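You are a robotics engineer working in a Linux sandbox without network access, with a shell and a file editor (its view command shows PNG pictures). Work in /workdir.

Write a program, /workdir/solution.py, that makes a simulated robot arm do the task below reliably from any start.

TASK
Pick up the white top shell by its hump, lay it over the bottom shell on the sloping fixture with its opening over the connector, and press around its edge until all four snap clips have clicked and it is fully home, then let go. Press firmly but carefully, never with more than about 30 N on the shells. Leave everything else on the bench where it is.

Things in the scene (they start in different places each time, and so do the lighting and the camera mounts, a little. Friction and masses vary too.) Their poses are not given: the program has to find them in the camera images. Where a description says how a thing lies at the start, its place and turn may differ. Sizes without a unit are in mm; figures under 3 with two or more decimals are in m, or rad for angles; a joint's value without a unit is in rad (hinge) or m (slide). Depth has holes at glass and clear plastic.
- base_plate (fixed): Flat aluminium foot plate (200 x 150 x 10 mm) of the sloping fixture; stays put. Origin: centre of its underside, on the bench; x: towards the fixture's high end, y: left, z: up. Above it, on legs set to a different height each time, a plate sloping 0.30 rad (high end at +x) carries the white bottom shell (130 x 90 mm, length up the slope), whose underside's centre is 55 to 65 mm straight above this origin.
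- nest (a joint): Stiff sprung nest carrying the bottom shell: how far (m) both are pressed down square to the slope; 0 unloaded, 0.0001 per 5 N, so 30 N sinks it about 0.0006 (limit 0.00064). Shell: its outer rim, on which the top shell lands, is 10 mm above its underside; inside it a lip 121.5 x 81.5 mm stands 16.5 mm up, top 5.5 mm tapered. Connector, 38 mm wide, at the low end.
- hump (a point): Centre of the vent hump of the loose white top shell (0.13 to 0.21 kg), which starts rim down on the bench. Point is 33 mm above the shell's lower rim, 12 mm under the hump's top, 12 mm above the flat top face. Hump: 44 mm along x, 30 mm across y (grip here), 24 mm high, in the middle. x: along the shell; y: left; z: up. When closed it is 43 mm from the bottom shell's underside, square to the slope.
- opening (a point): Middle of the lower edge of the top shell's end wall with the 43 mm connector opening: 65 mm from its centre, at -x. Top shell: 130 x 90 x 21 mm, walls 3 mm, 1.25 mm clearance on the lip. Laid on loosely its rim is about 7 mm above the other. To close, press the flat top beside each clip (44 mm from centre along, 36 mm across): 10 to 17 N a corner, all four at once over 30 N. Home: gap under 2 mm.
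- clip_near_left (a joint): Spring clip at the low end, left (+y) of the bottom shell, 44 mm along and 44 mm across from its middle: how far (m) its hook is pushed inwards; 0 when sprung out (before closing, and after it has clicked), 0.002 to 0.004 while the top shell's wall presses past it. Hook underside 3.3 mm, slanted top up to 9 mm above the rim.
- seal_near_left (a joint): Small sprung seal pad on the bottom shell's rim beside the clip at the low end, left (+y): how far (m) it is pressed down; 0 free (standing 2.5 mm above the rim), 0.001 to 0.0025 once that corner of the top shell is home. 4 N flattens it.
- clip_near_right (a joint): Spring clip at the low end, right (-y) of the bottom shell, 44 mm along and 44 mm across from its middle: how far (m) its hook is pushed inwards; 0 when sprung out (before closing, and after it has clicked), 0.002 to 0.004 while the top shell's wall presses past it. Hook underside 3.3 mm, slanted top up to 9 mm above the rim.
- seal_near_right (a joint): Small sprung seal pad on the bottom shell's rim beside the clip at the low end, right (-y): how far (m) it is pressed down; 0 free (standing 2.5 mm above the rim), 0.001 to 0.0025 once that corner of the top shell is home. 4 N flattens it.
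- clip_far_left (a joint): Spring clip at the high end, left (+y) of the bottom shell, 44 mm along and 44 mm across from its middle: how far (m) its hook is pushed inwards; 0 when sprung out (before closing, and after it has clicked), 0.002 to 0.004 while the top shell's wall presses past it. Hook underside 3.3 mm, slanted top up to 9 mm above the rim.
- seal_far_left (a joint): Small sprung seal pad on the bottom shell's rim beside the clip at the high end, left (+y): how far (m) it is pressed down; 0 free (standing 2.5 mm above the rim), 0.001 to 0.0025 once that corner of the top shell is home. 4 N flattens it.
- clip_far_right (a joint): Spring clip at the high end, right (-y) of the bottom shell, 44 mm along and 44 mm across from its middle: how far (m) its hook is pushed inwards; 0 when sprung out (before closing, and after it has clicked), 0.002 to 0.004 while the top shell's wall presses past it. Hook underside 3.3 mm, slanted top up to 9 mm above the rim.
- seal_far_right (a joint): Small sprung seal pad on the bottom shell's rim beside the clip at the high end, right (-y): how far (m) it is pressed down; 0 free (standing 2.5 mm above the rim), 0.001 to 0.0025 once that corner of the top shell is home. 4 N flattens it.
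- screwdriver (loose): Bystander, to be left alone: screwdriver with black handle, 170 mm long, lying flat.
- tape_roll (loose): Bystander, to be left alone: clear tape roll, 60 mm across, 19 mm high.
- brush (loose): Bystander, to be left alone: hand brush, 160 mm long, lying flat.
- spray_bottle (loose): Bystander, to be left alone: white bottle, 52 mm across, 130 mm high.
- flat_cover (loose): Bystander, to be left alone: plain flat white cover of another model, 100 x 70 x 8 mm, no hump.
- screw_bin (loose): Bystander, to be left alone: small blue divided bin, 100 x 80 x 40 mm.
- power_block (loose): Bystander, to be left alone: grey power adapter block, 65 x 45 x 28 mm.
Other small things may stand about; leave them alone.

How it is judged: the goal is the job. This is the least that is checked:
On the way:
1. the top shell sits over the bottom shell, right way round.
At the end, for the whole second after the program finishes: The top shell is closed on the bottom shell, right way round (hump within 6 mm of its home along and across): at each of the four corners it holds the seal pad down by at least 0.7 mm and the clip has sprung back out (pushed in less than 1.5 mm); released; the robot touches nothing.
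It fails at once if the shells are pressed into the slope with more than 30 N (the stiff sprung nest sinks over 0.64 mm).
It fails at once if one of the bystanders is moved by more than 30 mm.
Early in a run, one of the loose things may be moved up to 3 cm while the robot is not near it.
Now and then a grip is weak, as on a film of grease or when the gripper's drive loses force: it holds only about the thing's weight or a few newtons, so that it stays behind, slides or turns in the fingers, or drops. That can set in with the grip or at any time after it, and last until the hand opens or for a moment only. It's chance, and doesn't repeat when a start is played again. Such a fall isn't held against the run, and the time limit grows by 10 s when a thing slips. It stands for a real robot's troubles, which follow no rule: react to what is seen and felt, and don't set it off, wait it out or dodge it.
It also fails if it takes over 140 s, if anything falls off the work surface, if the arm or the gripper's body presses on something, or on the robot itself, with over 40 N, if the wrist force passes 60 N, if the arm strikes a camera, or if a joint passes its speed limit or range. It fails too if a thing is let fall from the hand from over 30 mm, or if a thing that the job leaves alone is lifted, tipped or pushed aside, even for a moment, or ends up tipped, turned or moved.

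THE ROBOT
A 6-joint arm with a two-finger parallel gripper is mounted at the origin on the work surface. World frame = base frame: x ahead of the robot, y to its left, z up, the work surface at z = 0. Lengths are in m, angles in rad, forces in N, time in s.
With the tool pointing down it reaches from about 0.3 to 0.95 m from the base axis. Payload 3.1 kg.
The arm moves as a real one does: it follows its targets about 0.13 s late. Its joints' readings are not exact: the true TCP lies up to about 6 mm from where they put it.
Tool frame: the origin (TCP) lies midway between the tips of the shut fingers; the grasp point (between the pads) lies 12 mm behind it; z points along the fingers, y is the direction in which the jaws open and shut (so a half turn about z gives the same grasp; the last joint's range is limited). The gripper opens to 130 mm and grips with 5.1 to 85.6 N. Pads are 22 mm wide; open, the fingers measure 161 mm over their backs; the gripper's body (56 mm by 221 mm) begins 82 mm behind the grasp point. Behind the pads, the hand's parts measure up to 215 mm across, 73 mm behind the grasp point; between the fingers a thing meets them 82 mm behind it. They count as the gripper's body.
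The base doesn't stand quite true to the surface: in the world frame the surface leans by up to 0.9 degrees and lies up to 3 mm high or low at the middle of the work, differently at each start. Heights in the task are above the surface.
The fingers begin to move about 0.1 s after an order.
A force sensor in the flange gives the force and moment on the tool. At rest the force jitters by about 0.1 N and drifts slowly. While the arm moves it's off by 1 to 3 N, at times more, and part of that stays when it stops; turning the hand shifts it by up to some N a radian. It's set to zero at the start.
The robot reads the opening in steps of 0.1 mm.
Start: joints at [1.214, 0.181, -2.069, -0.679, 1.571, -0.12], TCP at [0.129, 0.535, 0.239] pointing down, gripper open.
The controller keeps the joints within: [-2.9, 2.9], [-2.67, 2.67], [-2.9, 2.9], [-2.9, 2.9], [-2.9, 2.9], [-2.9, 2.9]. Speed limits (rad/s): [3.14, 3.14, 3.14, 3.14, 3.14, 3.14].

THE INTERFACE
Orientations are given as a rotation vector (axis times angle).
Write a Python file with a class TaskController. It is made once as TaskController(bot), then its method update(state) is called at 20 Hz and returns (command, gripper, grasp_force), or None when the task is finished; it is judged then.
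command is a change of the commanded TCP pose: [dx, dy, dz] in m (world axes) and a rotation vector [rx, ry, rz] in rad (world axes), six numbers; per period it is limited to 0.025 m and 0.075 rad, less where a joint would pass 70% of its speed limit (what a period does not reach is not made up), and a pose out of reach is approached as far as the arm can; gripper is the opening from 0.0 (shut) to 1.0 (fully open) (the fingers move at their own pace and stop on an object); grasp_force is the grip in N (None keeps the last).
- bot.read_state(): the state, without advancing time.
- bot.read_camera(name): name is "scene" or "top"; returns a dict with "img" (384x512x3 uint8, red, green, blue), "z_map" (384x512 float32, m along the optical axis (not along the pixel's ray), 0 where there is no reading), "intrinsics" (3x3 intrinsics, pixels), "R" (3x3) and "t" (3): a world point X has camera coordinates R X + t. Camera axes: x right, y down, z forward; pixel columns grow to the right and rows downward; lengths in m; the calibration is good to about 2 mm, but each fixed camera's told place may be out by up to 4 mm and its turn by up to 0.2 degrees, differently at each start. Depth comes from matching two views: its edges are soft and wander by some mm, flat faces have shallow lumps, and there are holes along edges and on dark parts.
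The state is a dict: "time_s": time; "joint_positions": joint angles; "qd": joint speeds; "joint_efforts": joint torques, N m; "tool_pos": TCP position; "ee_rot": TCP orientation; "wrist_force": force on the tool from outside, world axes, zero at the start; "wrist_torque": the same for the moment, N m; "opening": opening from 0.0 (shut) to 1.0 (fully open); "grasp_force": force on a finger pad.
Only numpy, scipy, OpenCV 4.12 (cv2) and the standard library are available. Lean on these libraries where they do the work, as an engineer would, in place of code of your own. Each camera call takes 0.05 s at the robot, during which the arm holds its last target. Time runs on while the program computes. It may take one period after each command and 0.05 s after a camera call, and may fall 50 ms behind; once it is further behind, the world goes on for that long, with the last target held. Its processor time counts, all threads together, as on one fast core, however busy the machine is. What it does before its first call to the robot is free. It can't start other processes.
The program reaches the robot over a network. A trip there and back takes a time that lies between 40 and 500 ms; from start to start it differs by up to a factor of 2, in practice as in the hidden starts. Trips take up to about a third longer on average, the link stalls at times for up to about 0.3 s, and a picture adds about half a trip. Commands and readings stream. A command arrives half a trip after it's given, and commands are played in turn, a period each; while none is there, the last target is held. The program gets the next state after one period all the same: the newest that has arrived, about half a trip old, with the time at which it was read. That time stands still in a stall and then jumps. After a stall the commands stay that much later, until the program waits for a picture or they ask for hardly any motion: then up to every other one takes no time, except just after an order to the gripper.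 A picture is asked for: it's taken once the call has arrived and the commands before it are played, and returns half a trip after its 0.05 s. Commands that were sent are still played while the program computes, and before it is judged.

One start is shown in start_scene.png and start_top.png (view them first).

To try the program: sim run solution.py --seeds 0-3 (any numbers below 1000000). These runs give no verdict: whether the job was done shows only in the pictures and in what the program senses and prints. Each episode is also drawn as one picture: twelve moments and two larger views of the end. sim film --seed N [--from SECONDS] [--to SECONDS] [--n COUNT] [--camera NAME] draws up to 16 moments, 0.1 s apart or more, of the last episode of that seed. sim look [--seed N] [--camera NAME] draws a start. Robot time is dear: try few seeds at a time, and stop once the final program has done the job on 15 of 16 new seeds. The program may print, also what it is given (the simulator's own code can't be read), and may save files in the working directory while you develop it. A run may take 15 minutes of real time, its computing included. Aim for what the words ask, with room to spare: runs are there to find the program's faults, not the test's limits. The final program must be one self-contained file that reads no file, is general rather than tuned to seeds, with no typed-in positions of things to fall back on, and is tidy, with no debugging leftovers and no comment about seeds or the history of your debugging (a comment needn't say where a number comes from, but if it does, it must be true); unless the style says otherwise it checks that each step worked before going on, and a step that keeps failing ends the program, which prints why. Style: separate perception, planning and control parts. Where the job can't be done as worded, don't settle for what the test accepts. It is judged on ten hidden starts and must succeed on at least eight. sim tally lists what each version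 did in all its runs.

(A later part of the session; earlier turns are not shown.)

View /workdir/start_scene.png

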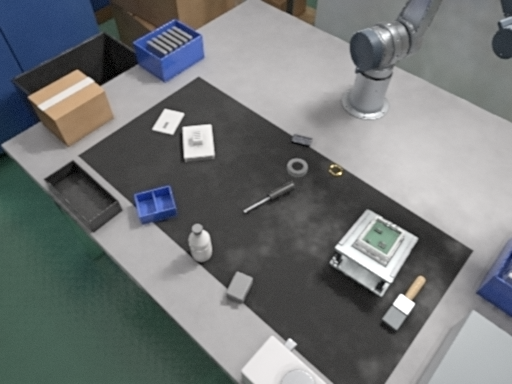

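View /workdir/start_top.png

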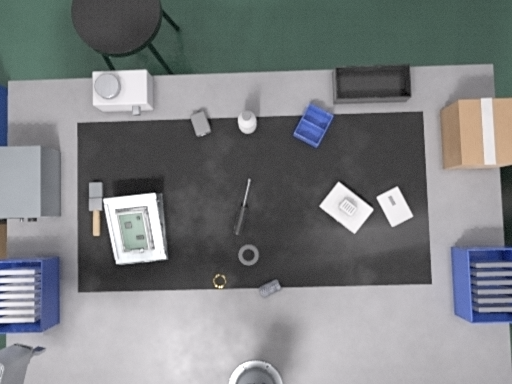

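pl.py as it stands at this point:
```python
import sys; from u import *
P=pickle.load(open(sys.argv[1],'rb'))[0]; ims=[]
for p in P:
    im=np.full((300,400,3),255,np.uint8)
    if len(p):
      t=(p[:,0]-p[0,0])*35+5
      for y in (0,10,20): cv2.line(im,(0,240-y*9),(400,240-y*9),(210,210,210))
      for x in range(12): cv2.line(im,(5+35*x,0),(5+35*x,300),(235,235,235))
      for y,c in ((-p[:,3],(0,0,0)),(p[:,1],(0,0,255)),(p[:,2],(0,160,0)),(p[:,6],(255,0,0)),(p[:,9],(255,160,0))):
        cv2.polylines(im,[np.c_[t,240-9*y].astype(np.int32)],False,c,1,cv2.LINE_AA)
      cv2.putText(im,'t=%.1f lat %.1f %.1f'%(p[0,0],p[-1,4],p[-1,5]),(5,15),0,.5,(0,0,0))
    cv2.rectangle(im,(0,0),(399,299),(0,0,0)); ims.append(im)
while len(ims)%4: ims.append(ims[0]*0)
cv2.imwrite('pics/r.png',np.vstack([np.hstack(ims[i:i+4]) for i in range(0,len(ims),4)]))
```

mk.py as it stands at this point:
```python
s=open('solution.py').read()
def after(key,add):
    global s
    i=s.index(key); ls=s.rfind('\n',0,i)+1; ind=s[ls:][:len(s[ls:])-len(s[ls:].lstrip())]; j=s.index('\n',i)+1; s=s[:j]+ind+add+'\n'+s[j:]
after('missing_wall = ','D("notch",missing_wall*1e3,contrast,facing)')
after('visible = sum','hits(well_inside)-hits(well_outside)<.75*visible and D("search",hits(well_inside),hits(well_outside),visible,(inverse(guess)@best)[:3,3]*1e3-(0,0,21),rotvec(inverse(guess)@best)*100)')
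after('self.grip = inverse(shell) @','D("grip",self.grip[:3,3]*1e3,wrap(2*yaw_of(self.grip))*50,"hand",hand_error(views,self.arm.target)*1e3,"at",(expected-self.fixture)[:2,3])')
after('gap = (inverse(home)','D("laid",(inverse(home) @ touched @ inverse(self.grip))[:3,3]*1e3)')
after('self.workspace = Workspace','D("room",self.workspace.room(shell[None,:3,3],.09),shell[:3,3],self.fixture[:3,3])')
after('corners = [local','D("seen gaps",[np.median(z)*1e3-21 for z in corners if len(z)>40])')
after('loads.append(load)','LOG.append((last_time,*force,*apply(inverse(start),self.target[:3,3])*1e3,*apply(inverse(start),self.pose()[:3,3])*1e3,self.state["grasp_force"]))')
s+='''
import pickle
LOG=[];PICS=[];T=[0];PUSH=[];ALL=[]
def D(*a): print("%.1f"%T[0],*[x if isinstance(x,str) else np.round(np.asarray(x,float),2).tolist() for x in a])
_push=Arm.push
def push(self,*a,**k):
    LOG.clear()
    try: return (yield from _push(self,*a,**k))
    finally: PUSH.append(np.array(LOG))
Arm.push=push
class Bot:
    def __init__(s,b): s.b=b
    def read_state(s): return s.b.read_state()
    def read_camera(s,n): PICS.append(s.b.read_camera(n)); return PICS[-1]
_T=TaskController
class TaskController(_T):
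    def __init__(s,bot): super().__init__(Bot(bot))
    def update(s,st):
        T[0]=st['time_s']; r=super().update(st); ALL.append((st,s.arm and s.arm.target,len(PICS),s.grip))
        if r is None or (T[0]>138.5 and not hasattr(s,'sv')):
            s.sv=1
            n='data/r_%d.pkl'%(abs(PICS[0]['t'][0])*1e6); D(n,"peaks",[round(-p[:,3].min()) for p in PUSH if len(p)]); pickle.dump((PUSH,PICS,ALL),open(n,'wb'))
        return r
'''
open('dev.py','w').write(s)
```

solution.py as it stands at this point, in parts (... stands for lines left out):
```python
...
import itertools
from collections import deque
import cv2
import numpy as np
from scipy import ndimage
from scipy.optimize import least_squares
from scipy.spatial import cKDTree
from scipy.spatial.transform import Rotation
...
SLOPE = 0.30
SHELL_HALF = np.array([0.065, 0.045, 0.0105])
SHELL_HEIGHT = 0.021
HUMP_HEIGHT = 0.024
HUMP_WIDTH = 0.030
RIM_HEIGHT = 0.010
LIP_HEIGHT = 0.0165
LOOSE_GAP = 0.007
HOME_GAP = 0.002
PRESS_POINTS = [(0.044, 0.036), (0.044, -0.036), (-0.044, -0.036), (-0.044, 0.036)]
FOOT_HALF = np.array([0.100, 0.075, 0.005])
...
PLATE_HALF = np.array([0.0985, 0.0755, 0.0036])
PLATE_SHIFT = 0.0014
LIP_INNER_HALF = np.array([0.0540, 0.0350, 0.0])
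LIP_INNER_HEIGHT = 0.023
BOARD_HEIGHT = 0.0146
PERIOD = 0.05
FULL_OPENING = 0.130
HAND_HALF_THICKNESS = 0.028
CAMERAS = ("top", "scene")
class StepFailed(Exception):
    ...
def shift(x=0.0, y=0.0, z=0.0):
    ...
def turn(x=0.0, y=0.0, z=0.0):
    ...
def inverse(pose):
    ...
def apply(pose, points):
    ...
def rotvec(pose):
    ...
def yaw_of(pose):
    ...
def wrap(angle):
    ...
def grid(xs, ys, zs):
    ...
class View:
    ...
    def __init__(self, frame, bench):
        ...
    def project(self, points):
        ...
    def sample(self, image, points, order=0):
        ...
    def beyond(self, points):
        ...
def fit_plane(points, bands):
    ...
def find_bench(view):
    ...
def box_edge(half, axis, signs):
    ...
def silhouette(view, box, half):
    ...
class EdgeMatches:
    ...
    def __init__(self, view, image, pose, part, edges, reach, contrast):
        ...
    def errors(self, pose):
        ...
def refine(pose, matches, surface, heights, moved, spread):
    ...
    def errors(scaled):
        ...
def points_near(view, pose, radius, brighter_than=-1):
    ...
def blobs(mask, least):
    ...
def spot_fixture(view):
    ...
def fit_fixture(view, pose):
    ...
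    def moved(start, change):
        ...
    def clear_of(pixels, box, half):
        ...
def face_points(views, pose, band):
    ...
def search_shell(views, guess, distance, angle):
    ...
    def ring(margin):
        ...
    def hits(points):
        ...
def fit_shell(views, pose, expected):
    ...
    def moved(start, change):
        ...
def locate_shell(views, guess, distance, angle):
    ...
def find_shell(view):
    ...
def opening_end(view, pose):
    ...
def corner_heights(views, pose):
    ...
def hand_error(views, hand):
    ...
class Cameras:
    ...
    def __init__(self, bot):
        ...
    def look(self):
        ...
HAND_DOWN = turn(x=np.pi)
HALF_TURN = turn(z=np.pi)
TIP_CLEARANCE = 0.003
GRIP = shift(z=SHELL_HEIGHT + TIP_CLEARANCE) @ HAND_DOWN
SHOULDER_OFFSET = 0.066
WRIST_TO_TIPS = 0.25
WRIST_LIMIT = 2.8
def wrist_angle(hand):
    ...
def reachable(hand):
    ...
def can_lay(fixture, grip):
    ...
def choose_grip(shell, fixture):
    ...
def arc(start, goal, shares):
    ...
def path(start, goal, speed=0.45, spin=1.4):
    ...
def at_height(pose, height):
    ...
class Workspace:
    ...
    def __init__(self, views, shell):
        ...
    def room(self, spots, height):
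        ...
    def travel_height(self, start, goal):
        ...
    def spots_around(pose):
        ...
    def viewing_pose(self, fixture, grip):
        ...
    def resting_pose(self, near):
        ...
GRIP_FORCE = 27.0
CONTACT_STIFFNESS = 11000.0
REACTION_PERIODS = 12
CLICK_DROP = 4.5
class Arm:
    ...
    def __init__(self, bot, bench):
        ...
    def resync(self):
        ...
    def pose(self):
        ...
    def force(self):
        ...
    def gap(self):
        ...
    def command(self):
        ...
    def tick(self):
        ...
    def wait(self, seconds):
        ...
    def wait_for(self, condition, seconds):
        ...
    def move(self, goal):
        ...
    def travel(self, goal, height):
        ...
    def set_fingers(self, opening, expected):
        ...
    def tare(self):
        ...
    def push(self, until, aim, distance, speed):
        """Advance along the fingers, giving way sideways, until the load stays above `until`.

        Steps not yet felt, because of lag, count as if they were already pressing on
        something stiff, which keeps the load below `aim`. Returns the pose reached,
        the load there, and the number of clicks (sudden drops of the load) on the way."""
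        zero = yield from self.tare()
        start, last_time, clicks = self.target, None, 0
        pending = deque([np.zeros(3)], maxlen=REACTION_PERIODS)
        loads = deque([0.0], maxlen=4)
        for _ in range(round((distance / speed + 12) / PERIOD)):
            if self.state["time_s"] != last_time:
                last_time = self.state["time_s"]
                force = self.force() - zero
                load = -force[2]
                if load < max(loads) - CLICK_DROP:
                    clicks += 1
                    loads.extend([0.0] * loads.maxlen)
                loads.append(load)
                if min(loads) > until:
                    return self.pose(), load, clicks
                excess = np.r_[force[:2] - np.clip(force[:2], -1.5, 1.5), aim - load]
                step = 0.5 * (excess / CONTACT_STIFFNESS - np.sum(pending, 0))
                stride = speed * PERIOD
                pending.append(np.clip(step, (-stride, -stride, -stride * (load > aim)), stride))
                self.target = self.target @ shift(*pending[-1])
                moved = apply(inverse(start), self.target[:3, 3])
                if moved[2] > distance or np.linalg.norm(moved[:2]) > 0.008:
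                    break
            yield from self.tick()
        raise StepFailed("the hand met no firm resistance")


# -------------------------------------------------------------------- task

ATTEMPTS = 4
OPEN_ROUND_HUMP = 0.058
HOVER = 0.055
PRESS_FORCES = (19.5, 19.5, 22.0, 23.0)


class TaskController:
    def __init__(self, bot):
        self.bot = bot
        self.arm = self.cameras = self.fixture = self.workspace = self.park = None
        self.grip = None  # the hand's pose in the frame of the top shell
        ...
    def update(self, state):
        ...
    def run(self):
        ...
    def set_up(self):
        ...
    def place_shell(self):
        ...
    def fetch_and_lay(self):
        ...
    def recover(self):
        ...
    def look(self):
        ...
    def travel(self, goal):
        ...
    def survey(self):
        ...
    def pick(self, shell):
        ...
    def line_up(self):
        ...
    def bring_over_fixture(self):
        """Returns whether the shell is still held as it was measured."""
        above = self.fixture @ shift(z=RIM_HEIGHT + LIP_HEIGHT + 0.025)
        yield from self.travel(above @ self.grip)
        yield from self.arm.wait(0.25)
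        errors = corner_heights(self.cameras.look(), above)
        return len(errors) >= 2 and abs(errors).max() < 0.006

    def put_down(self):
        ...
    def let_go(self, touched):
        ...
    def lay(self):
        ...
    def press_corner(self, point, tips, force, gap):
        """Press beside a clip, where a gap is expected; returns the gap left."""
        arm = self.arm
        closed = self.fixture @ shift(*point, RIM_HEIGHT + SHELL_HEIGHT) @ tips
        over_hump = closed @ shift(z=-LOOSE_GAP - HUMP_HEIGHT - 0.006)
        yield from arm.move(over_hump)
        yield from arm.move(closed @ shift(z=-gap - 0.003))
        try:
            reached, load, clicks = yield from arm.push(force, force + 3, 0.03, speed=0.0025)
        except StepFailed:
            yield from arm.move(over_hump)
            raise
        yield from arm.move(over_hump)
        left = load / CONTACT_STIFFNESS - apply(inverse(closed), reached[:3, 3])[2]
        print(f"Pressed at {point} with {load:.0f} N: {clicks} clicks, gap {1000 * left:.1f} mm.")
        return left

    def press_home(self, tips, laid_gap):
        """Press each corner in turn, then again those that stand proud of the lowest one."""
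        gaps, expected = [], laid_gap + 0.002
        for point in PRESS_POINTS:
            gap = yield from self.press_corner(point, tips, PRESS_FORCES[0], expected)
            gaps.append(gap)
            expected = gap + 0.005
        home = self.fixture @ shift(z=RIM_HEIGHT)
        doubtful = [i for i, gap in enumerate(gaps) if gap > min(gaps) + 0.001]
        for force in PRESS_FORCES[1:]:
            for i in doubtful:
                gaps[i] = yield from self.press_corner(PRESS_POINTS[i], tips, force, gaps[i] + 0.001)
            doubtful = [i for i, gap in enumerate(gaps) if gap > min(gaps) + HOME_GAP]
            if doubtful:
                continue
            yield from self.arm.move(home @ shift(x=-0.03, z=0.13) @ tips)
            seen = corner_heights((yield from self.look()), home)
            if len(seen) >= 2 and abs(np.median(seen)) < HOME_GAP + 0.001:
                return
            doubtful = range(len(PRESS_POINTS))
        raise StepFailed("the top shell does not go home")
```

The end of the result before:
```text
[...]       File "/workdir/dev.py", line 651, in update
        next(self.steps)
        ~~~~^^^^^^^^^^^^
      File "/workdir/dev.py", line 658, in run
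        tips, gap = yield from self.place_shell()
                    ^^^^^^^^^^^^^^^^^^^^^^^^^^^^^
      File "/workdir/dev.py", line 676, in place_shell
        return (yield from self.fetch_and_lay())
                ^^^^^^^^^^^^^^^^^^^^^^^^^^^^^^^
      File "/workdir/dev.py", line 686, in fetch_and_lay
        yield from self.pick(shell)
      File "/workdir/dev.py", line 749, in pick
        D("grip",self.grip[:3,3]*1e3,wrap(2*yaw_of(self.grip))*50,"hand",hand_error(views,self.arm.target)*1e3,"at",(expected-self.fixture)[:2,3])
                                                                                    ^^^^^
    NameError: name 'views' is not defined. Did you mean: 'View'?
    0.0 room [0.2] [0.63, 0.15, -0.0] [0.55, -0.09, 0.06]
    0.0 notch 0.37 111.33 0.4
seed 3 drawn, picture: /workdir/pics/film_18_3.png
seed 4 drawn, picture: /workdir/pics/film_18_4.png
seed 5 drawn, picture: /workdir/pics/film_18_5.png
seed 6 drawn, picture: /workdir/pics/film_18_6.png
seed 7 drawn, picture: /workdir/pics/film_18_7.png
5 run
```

```bash
cd /workdir; sed -i "s/after('self.grip = inverse(shell) @',/after('self.grip = inverse(shell) @ self.arm',/" mk.py; python3 mk.py; grep -n -B2 'D("grip"' dev.py | cut -c1-120; sim run dev.py --seeds 3-5
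```

```text
761-            shell = locate_shell(views, expected, 0.03, 0.12)
762-            self.grip = inverse(shell) @ self.arm.target
763:            D("grip",self.grip[:3,3]*1e3,wrap(2*yaw_of(self.grip))*50,"hand",hand_error(views,self.arm.target)*1e3,"
seed 3: ran (90.75 s, 0.62 s of it while the program computed)
  peaks (forces smoothed over 0.04 s; joint_speed as a share of its limit): {'wrist_N': 24.3, 'joint_speed': 0.55}
  printed:
    0.0 room [0.32] [0.43, 0.27, -0.0] [0.52, -0.3, 0.06]
    16.0 grip [-0.03, -0.67, 26.83] 1.11 hand -2.16 at [-0.04, 0.18]
    16.0 notch 0.32 156.48 0.66
    19.4 seen gaps [-5.63, -5.76, 0.33]
    26.2 laid [1.46, 0.23, 9.33]
    27.5 seen gaps [8.43, 6.44, 7.78]
    Pressed at (0.044, 0.036) with 20 N: 1 clicks, gap 3.4 mm.
    Pressed at (0.044, -0.036) with 21 N: 1 clicks, gap 3.1 mm.
    Pressed at (-0.044, -0.036) with 21 N: 3 clicks, gap 1.2 mm.
    Pressed at (-0.044, 0.036) with 20 N: 0 clicks, gap 1.0 mm.
    Pressed at (0.044, 0.036) with 20 N: 0 clicks, gap 1.6 mm.
    Pressed at (0.044, -0.036) with 20 N: 0 clicks, gap 1.7 mm.
    88.3 seen gaps [1.17, 0.2, 1.02, 1.7]
    Done: the top shell is closed.
    88.3 data/r_10287.pkl peaks [7.0, 10.0, 20.0, 21.0, 21.0, 20.0, 20.0, 21.0]
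seed 4: ran (101.74 s, 0.62 s of it while the program computed)
  peaks (forces smoothed over 0.04 s; joint_speed as a share of its limit): {'wrist_N': 23.23, 'joint_speed': 0.25}
  printed:
    0.0 room [0.17] [0.68, -0.13, -0.0] [0.56, 0.17, 0.06]
    19.1 grip [-0.78, 1.66, 26.68] 0.12 hand -3.78 at [-0.15, 0.15]
    19.1 notch 0.52 113.54 0.68
    22.9 seen gaps [0.87, 0.09, 0.56]
    31.5 laid [0.78, 0.46, 5.5]
    32.9 seen gaps [6.26, 6.61, 8.79, 4.71]
    Pressed at (0.044, 0.036) with 20 N: 1 clicks, gap 3.1 mm.
    Pressed at (0.044, -0.036) with 20 N: 1 clicks, gap 2.2 mm.
    Pressed at (-0.044, -0.036) with 21 N: 2 clicks, gap -0.0 mm.
    Pressed at (-0.044, 0.036) with 20 N: 0 clicks, gap 0.6 mm.
    Pressed at (0.044, 0.036) with 20 N: 0 clicks, gap 1.1 mm.
    Pressed at (0.044, -0.036) with 20 N: 0 clicks, gap 0.6 mm.
    99.0 seen gaps [-0.68, -0.21, -0.05, 0.35]
    Done: the top shell is closed.
    99.0 data/r_12754.pkl peaks [6.0, 9.0, 20.0, 20.0, 21.0, 20.0, 20.0, 20.0]
seed 5: ran (98.5 s, 0.67 s of it while the program computed)
  peaks (forces smoothed over 0.04 s; joint_speed as a share of its limit): {'wrist_N': 24.22, 'joint_speed': 0.64}
  printed:
    0.0 room [0.29] [0.59, 0.24, -0.0] [0.61, -0.25, 0.06]
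    0.0 notch 9.84 113.0 0.33
    19.7 grip [5.06, -1.65, 27.11] 1.56 hand -2.76 at [-0.19, 0.05]
    19.7 notch 0.36 120.5 0.56
    23.3 seen gaps [-1.3, -1.78, -0.84]
    31.2 laid [0.79, 1.0, 6.97]
    32.5 seen gaps [6.47, 4.77, 6.17]
    Pressed at (0.044, 0.036) with 20 N: 1 clicks, gap 3.7 mm.
    Pressed at (0.044, -0.036) with 20 N: 1 clicks, gap 3.3 mm.
    Pressed at (-0.044, -0.036) with 20 N: 2 clicks, gap 1.3 mm.
    Pressed at (-0.044, 0.036) with 21 N: 0 clicks, gap 1.1 mm.
    Pressed at (0.044, 0.036) with 20 N: 0 clicks, gap 1.8 mm.
    Pressed at (0.044, -0.036) with 20 N: 0 clicks, gap 2.0 mm.
    95.9 seen gaps [-0.04, -0.22, 2.04, -0.23]
    Done: the top shell is closed.
    95.9 data/r_13650.pkl peaks [6.0, 10.0, 20.0, 20.0, 20.0, 21.0, 20.0, 20.0]
seed 3 drawn, picture: /workdir/pics/film_21_3.png
seed 4 drawn, picture: /workdir/pics/film_21_4.png
seed 5 drawn, picture: /workdir/pics/film_21_5.png
3 run
```

```bash
cd /workdir; python3 pl.py data/r_12754.pkl
```

View /workdir/pics/r.png

View /workdir/pics/film_21_4.png

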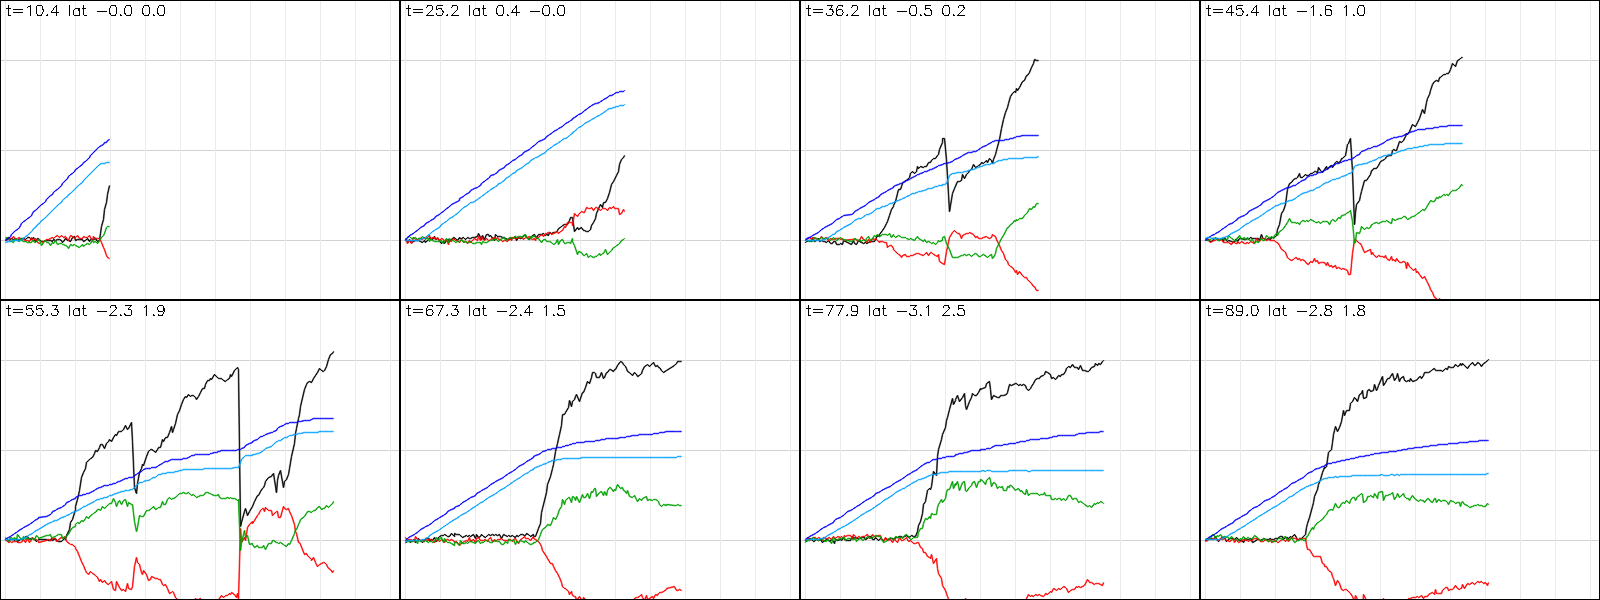

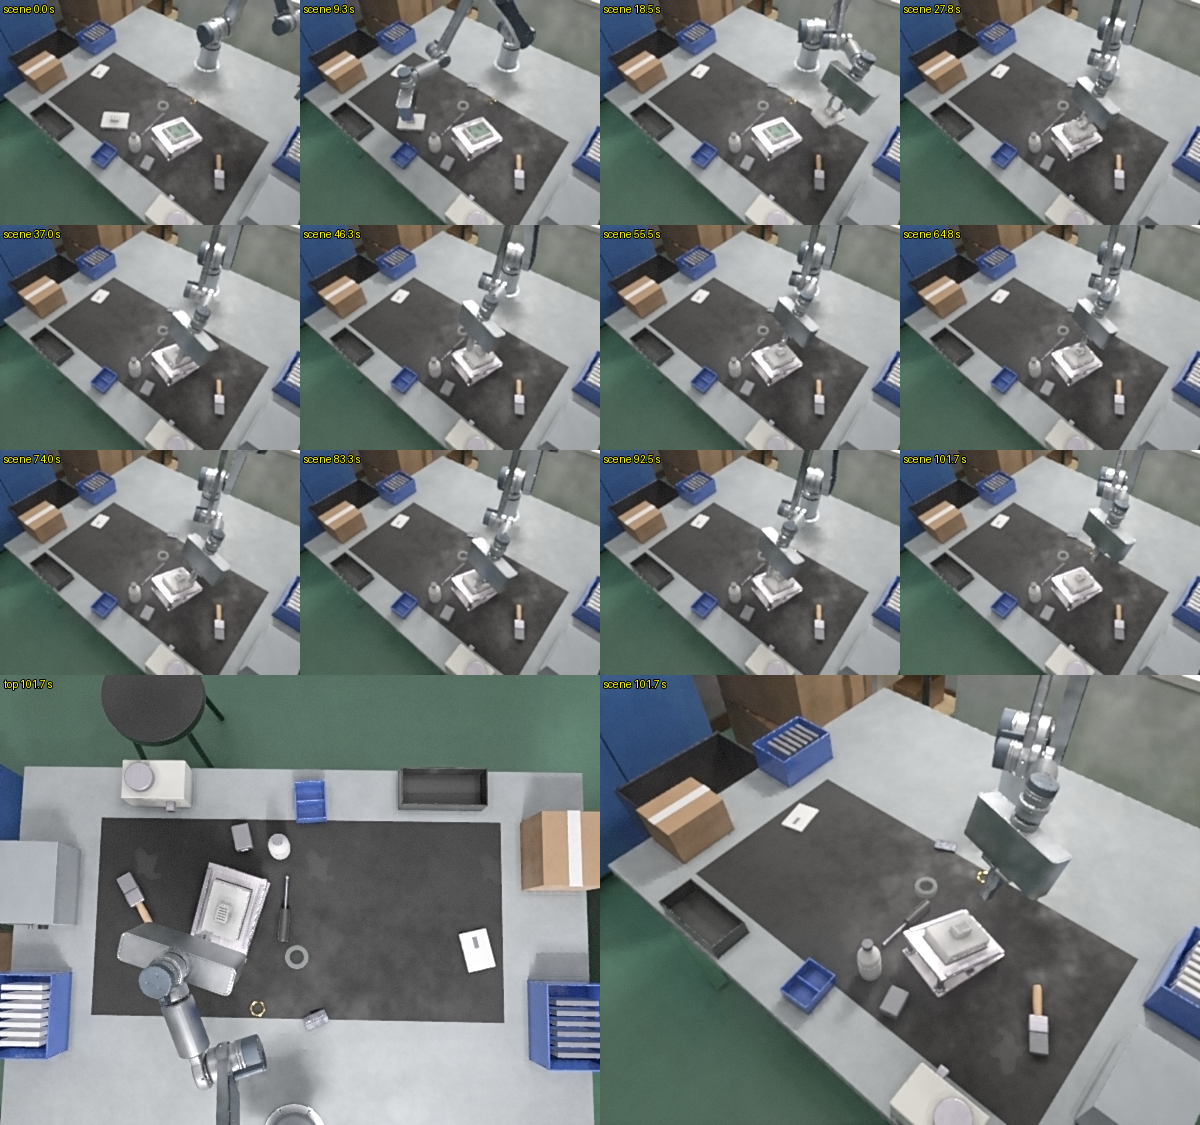

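```bash
cd /workdir; python3 - <<'E'
s=open('solution.py').read()
def rep(a,b):
    global s
    assert s.count(a)==1,a; s=s.replace(a,b)
rep('''                excess = np.r_[force[:2] - np.clip(force[:2], -1.5, 1.5), aim - load]
''','''                friction = 1.2 + 0.35 * max(load, 0)
                excess = np.r_[force[:2] - np.clip(force[:2], -friction, friction), aim - load]
''')
rep('abs(errors).max() < 0.006','abs(errors).max() < 0.005')
rep('; returns the gap left."""','; returns the gap left and the clicks felt."""')
rep('        return left\n','        return left, clicks\n')
rep('PRESS_FORCES = (19.5, 19.5, 22.0, 23.0)\n','PRESS_FORCES = (20.0, 20.0, 22.0, 23.0)\nLATE = 118.0\n')
s=s[:s.index('    def press_home')]+'''    def press_home(self, tips, laid_gap):
        """Press each corner in turn, then again those that were left proud of the lowest one.
        Late in the run, corners that have clicked are left to the cameras to confirm."""
        corners = range(len(PRESS_POINTS))
        gaps, clicks = np.zeros((2, len(corners)))
        expected = laid_gap + 0.002
        for i in corners:
            gaps[i], clicks[i] = yield from self.press_corner(PRESS_POINTS[i], tips, PRESS_FORCES[0], expected)
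            expected = gaps[i] + 0.0045
        trusted = (clicks > 0) & (self.arm.state["time_s"] > LATE)

        def proud(margin):
            return [i for i in corners if gaps[i] > gaps.min() + margin and not trusted[i]]

        home = self.fixture @ shift(z=RIM_HEIGHT)
        doubtful = proud(HOME_GAP / 2)
        for force in PRESS_FORCES[1:]:
            for i in doubtful:
                gaps[i], _ = yield from self.press_corner(PRESS_POINTS[i], tips, force, gaps[i])
            doubtful = proud(HOME_GAP)
            if doubtful:
                continue
            yield from self.arm.move(home @ shift(x=-0.03, z=0.13) @ tips)
            seen = corner_heights(self.cameras.look(), home)
            if len(seen) >= 2 and abs(np.median(seen)) < HOME_GAP + 0.001:
                return
            doubtful = corners
        raise StepFailed("the top shell does not go home")
'''
open('solution.py','w').write(s)
E
python3 mk.py; sim run dev.py --seeds 6-11 | sed 's/Pressed at//' | grep -v drawn
```

```text
seed 6: ran (89.89 s, 0.59 s of it while the program computed)
  peaks (forces smoothed over 0.04 s; joint_speed as a share of its limit): {'wrist_N': 25.56, 'joint_speed': 0.5}
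  printed:
    0.0 room [0.34] [0.51, -0.26, -0.0] [0.54, 0.2, 0.06]
    0.0 notch 1.4 78.71 0.35
    19.8 grip [4.24, -0.1, 25.62] 1.26 hand -1.35 at [0.05, -0.27]
    19.8 notch -0.38 72.83 0.54
    24.0 seen gaps [-1.31, -0.38, 0.94]
    32.8 laid [0.93, 1.99, 7.48]
    34.3 seen gaps [6.72, 6.76, 8.51, 9.53]
     (0.044, 0.036) with 21 N: 1 clicks, gap 4.7 mm.
     (0.044, -0.036) with 20 N: 1 clicks, gap 3.7 mm.
     (-0.044, -0.036) with 20 N: 2 clicks, gap 1.6 mm.
     (-0.044, 0.036) with 20 N: 0 clicks, gap 2.1 mm.
     (0.044, 0.036) with 21 N: 0 clicks, gap 2.8 mm.
     (0.044, -0.036) with 21 N: 0 clicks, gap 2.3 mm.
    87.0 seen gaps [0.19, 0.38, 0.04, 1.24]
    Done: the top shell is closed.
    87.0 data/r_33872.pkl peaks [5.0, 10.0, 22.0, 21.0, 20.0, 20.0, 21.0, 21.0]
seed 7: ran (91.25 s, 0.68 s of it while the program computed)
  peaks (forces smoothed over 0.04 s; joint_speed as a share of its limit): {'wrist_N': 25.31, 'joint_speed': 0.24}
  printed:
    0.0 room [0.2] [0.63, 0.15, -0.0] [0.55, -0.09, 0.06]
    0.0 notch 0.33 110.84 0.4
    19.9 grip [0.65, -1.17, 26.51] 3.22 hand -5.18 at [-0.01, -0.19]
    19.9 notch 0.42 149.95 0.44
    24.1 seen gaps [0.93, 1.86, 1.19]
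    32.8 laid [1.02, 1.68, 8.54]
    34.4 seen gaps [7.8, 6.63, 8.35]
     (0.044, 0.036) with 21 N: 1 clicks, gap 2.5 mm.
     (0.044, -0.036) with 21 N: 1 clicks, gap 1.7 mm.
     (-0.044, -0.036) with 20 N: 3 clicks, gap -0.1 mm.
     (-0.044, 0.036) with 21 N: 0 clicks, gap 0.0 mm.
     (0.044, 0.036) with 21 N: 0 clicks, gap 0.6 mm.
     (0.044, -0.036) with 21 N: 0 clicks, gap 0.5 mm.
    88.1 seen gaps [-0.72, -0.12, 1.71, 0.51]
    Done: the top shell is closed.
    88.1 data/r_16794.pkl peaks [8.0, 9.0, 21.0, 21.0, 21.0, 21.0, 22.0, 21.0]
seed 8: ran (87.05 s, 0.65 s of it while the program computed)
  peaks (forces smoothed over 0.04 s; joint_speed as a share of its limit): {'wrist_N': 24.79, 'joint_speed': 0.26}
  printed:
    0.0 search 10.0 5.0 23.0 [11.88, -12.05, 23.47] [10.07, -18.27, -17.93]
    0.0 room [0.3] [0.58, -0.28, -0.0] [0.55, 0.27, 0.06]
    18.8 grip [-1.44, 3.91, 25.98] -2.44 hand -0.11 at [0.06, -0.18]
    18.8 notch -1.18 83.78 0.67
    22.4 seen gaps [-0.59, 0.21]
    30.0 laid [0.4, -0.83, 7.7]
    31.3 seen gaps [7.17, 7.26, 8.5, 6.19]
     (0.044, 0.036) with 21 N: 1 clicks, gap 4.2 mm.
     (0.044, -0.036) with 21 N: 1 clicks, gap 3.6 mm.
     (-0.044, -0.036) with 22 N: 2 clicks, gap 1.3 mm.
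     (-0.044, 0.036) with 21 N: 0 clicks, gap 1.5 mm.
     (0.044, 0.036) with 21 N: 0 clicks, gap 2.2 mm.
     (0.044, -0.036) with 21 N: 0 clicks, gap 2.0 mm.
    84.6 seen gaps [1.0, -1.02, 0.98, 1.24]
    Done: the top shell is closed.
    84.6 data/r_45930.pkl peaks [7.0, 10.0, 21.0, 21.0, 22.0, 21.0, 21.0, 21.0]
seed 9: ran (90.95 s, 0.61 s of it while the program computed)
  peaks (forces smoothed over 0.04 s; joint_speed as a share of its limit): {'wrist_N': 25.68, 'joint_speed': 0.61}
  printed:
    0.0 room [0.12] [0.62, 0.14, -0.0] [0.65, -0.13, 0.06]
    0.0 notch 7.34 127.22 0.26
    19.7 grip [1.22, -3.88, 29.39] 2.65 hand -2.32 at [-0.19, -0.04]
    19.7 notch -0.82 121.16 0.71
    23.5 seen gaps [-0.27, -1.07, -1.46]
    31.6 laid [1.12, 1.03, 7.74]
    33.0 seen gaps [6.44, 5.76]
     (0.044, 0.036) with 21 N: 1 clicks, gap 4.4 mm.
     (0.044, -0.036) with 21 N: 1 clicks, gap 3.9 mm.
     (-0.044, -0.036) with 21 N: 1 clicks, gap 2.1 mm.
     (-0.044, 0.036) with 21 N: 0 clicks, gap 1.9 mm.
     (0.044, 0.036) with 21 N: 0 clicks, gap 2.5 mm.
     (0.044, -0.036) with 20 N: 0 clicks, gap 2.5 mm.
    88.1 seen gaps [0.35, -0.35, 5.12, 1.27]
    Done: the top shell is closed.
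    88.1 data/r_2952.pkl peaks [6.0, 9.0, 21.0, 21.0, 21.0, 21.0, 21.0, 20.0]
seed 10: ran (7.01 s)
  peaks (forces smoothed over 0.04 s; joint_speed as a share of its limit): {'wrist_N': 0.03, 'joint_speed': 0.0}
  printed:
    Attempt failed: the fixture is not to be seen.
    Attempt failed: the fixture is not to be seen.
    Attempt failed: the fixture is not to be seen.
    Attempt failed: the fixture is not to be seen.
    Giving up: the top shell is not in place after 4 attempts.
    0.0 data/r_43061.pkl peaks []
seed 11: ran (123.0 s, 0.93 s of it while the program computed)
  peaks (forces smoothed over 0.04 s; joint_speed as a share of its limit): {'wrist_N': 23.71, 'joint_speed': 0.44}
  printed:
    0.0 room [0.28] [0.58, -0.21, 0.0] [0.44, 0.33, 0.06]
    7.2 search 30.0 4.0 47.0 [-14.94, 14.86, 0.71] [11.38, 4.63, 11.98]
    18.4 grip [-1.59, 3.63, 28.55] 3.82 hand -6.38 at [0.18, -0.09]
    18.4 notch 11.53 75.23 0.5
    24.9 grip [14.34, 2.05, 27.58] 4.01 hand 6.61 at [0.18, -0.09]
    24.9 notch 0.66 72.0 0.47
    The top shell has turned in the fingers.
    50.1 grip [9.05, 3.63, 29.2] 2.4 hand -6.18 at [0.18, -0.09]
    50.1 notch 0.04 78.54 0.51
    54.0 seen gaps [1.35, 1.05, 0.0]
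    63.0 laid [0.51, 0.85, 4.93]
    64.4 seen gaps [7.25, 6.35, 7.8, 7.6]
     (0.044, 0.036) with 21 N: 1 clicks, gap 1.7 mm.
     (0.044, -0.036) with 20 N: 1 clicks, gap 0.5 mm.
     (-0.044, -0.036) with 20 N: 2 clicks, gap -1.5 mm.
     (-0.044, 0.036) with 21 N: 0 clicks, gap -0.9 mm.
     (0.044, 0.036) with 21 N: 0 clicks, gap -0.4 mm.
     (0.044, -0.036) with 21 N: 0 clicks, gap -0.9 mm.
    120.3 seen gaps [0.58, 0.03, 0.53, 1.07]
    Done: the top shell is closed.
    120.3 data/r_1223.pkl peaks [9.0, 11.0, 5.0, 9.0, 21.0, 20.0, 21.0, 21.0, 21.0, 21.0]
6 run
```

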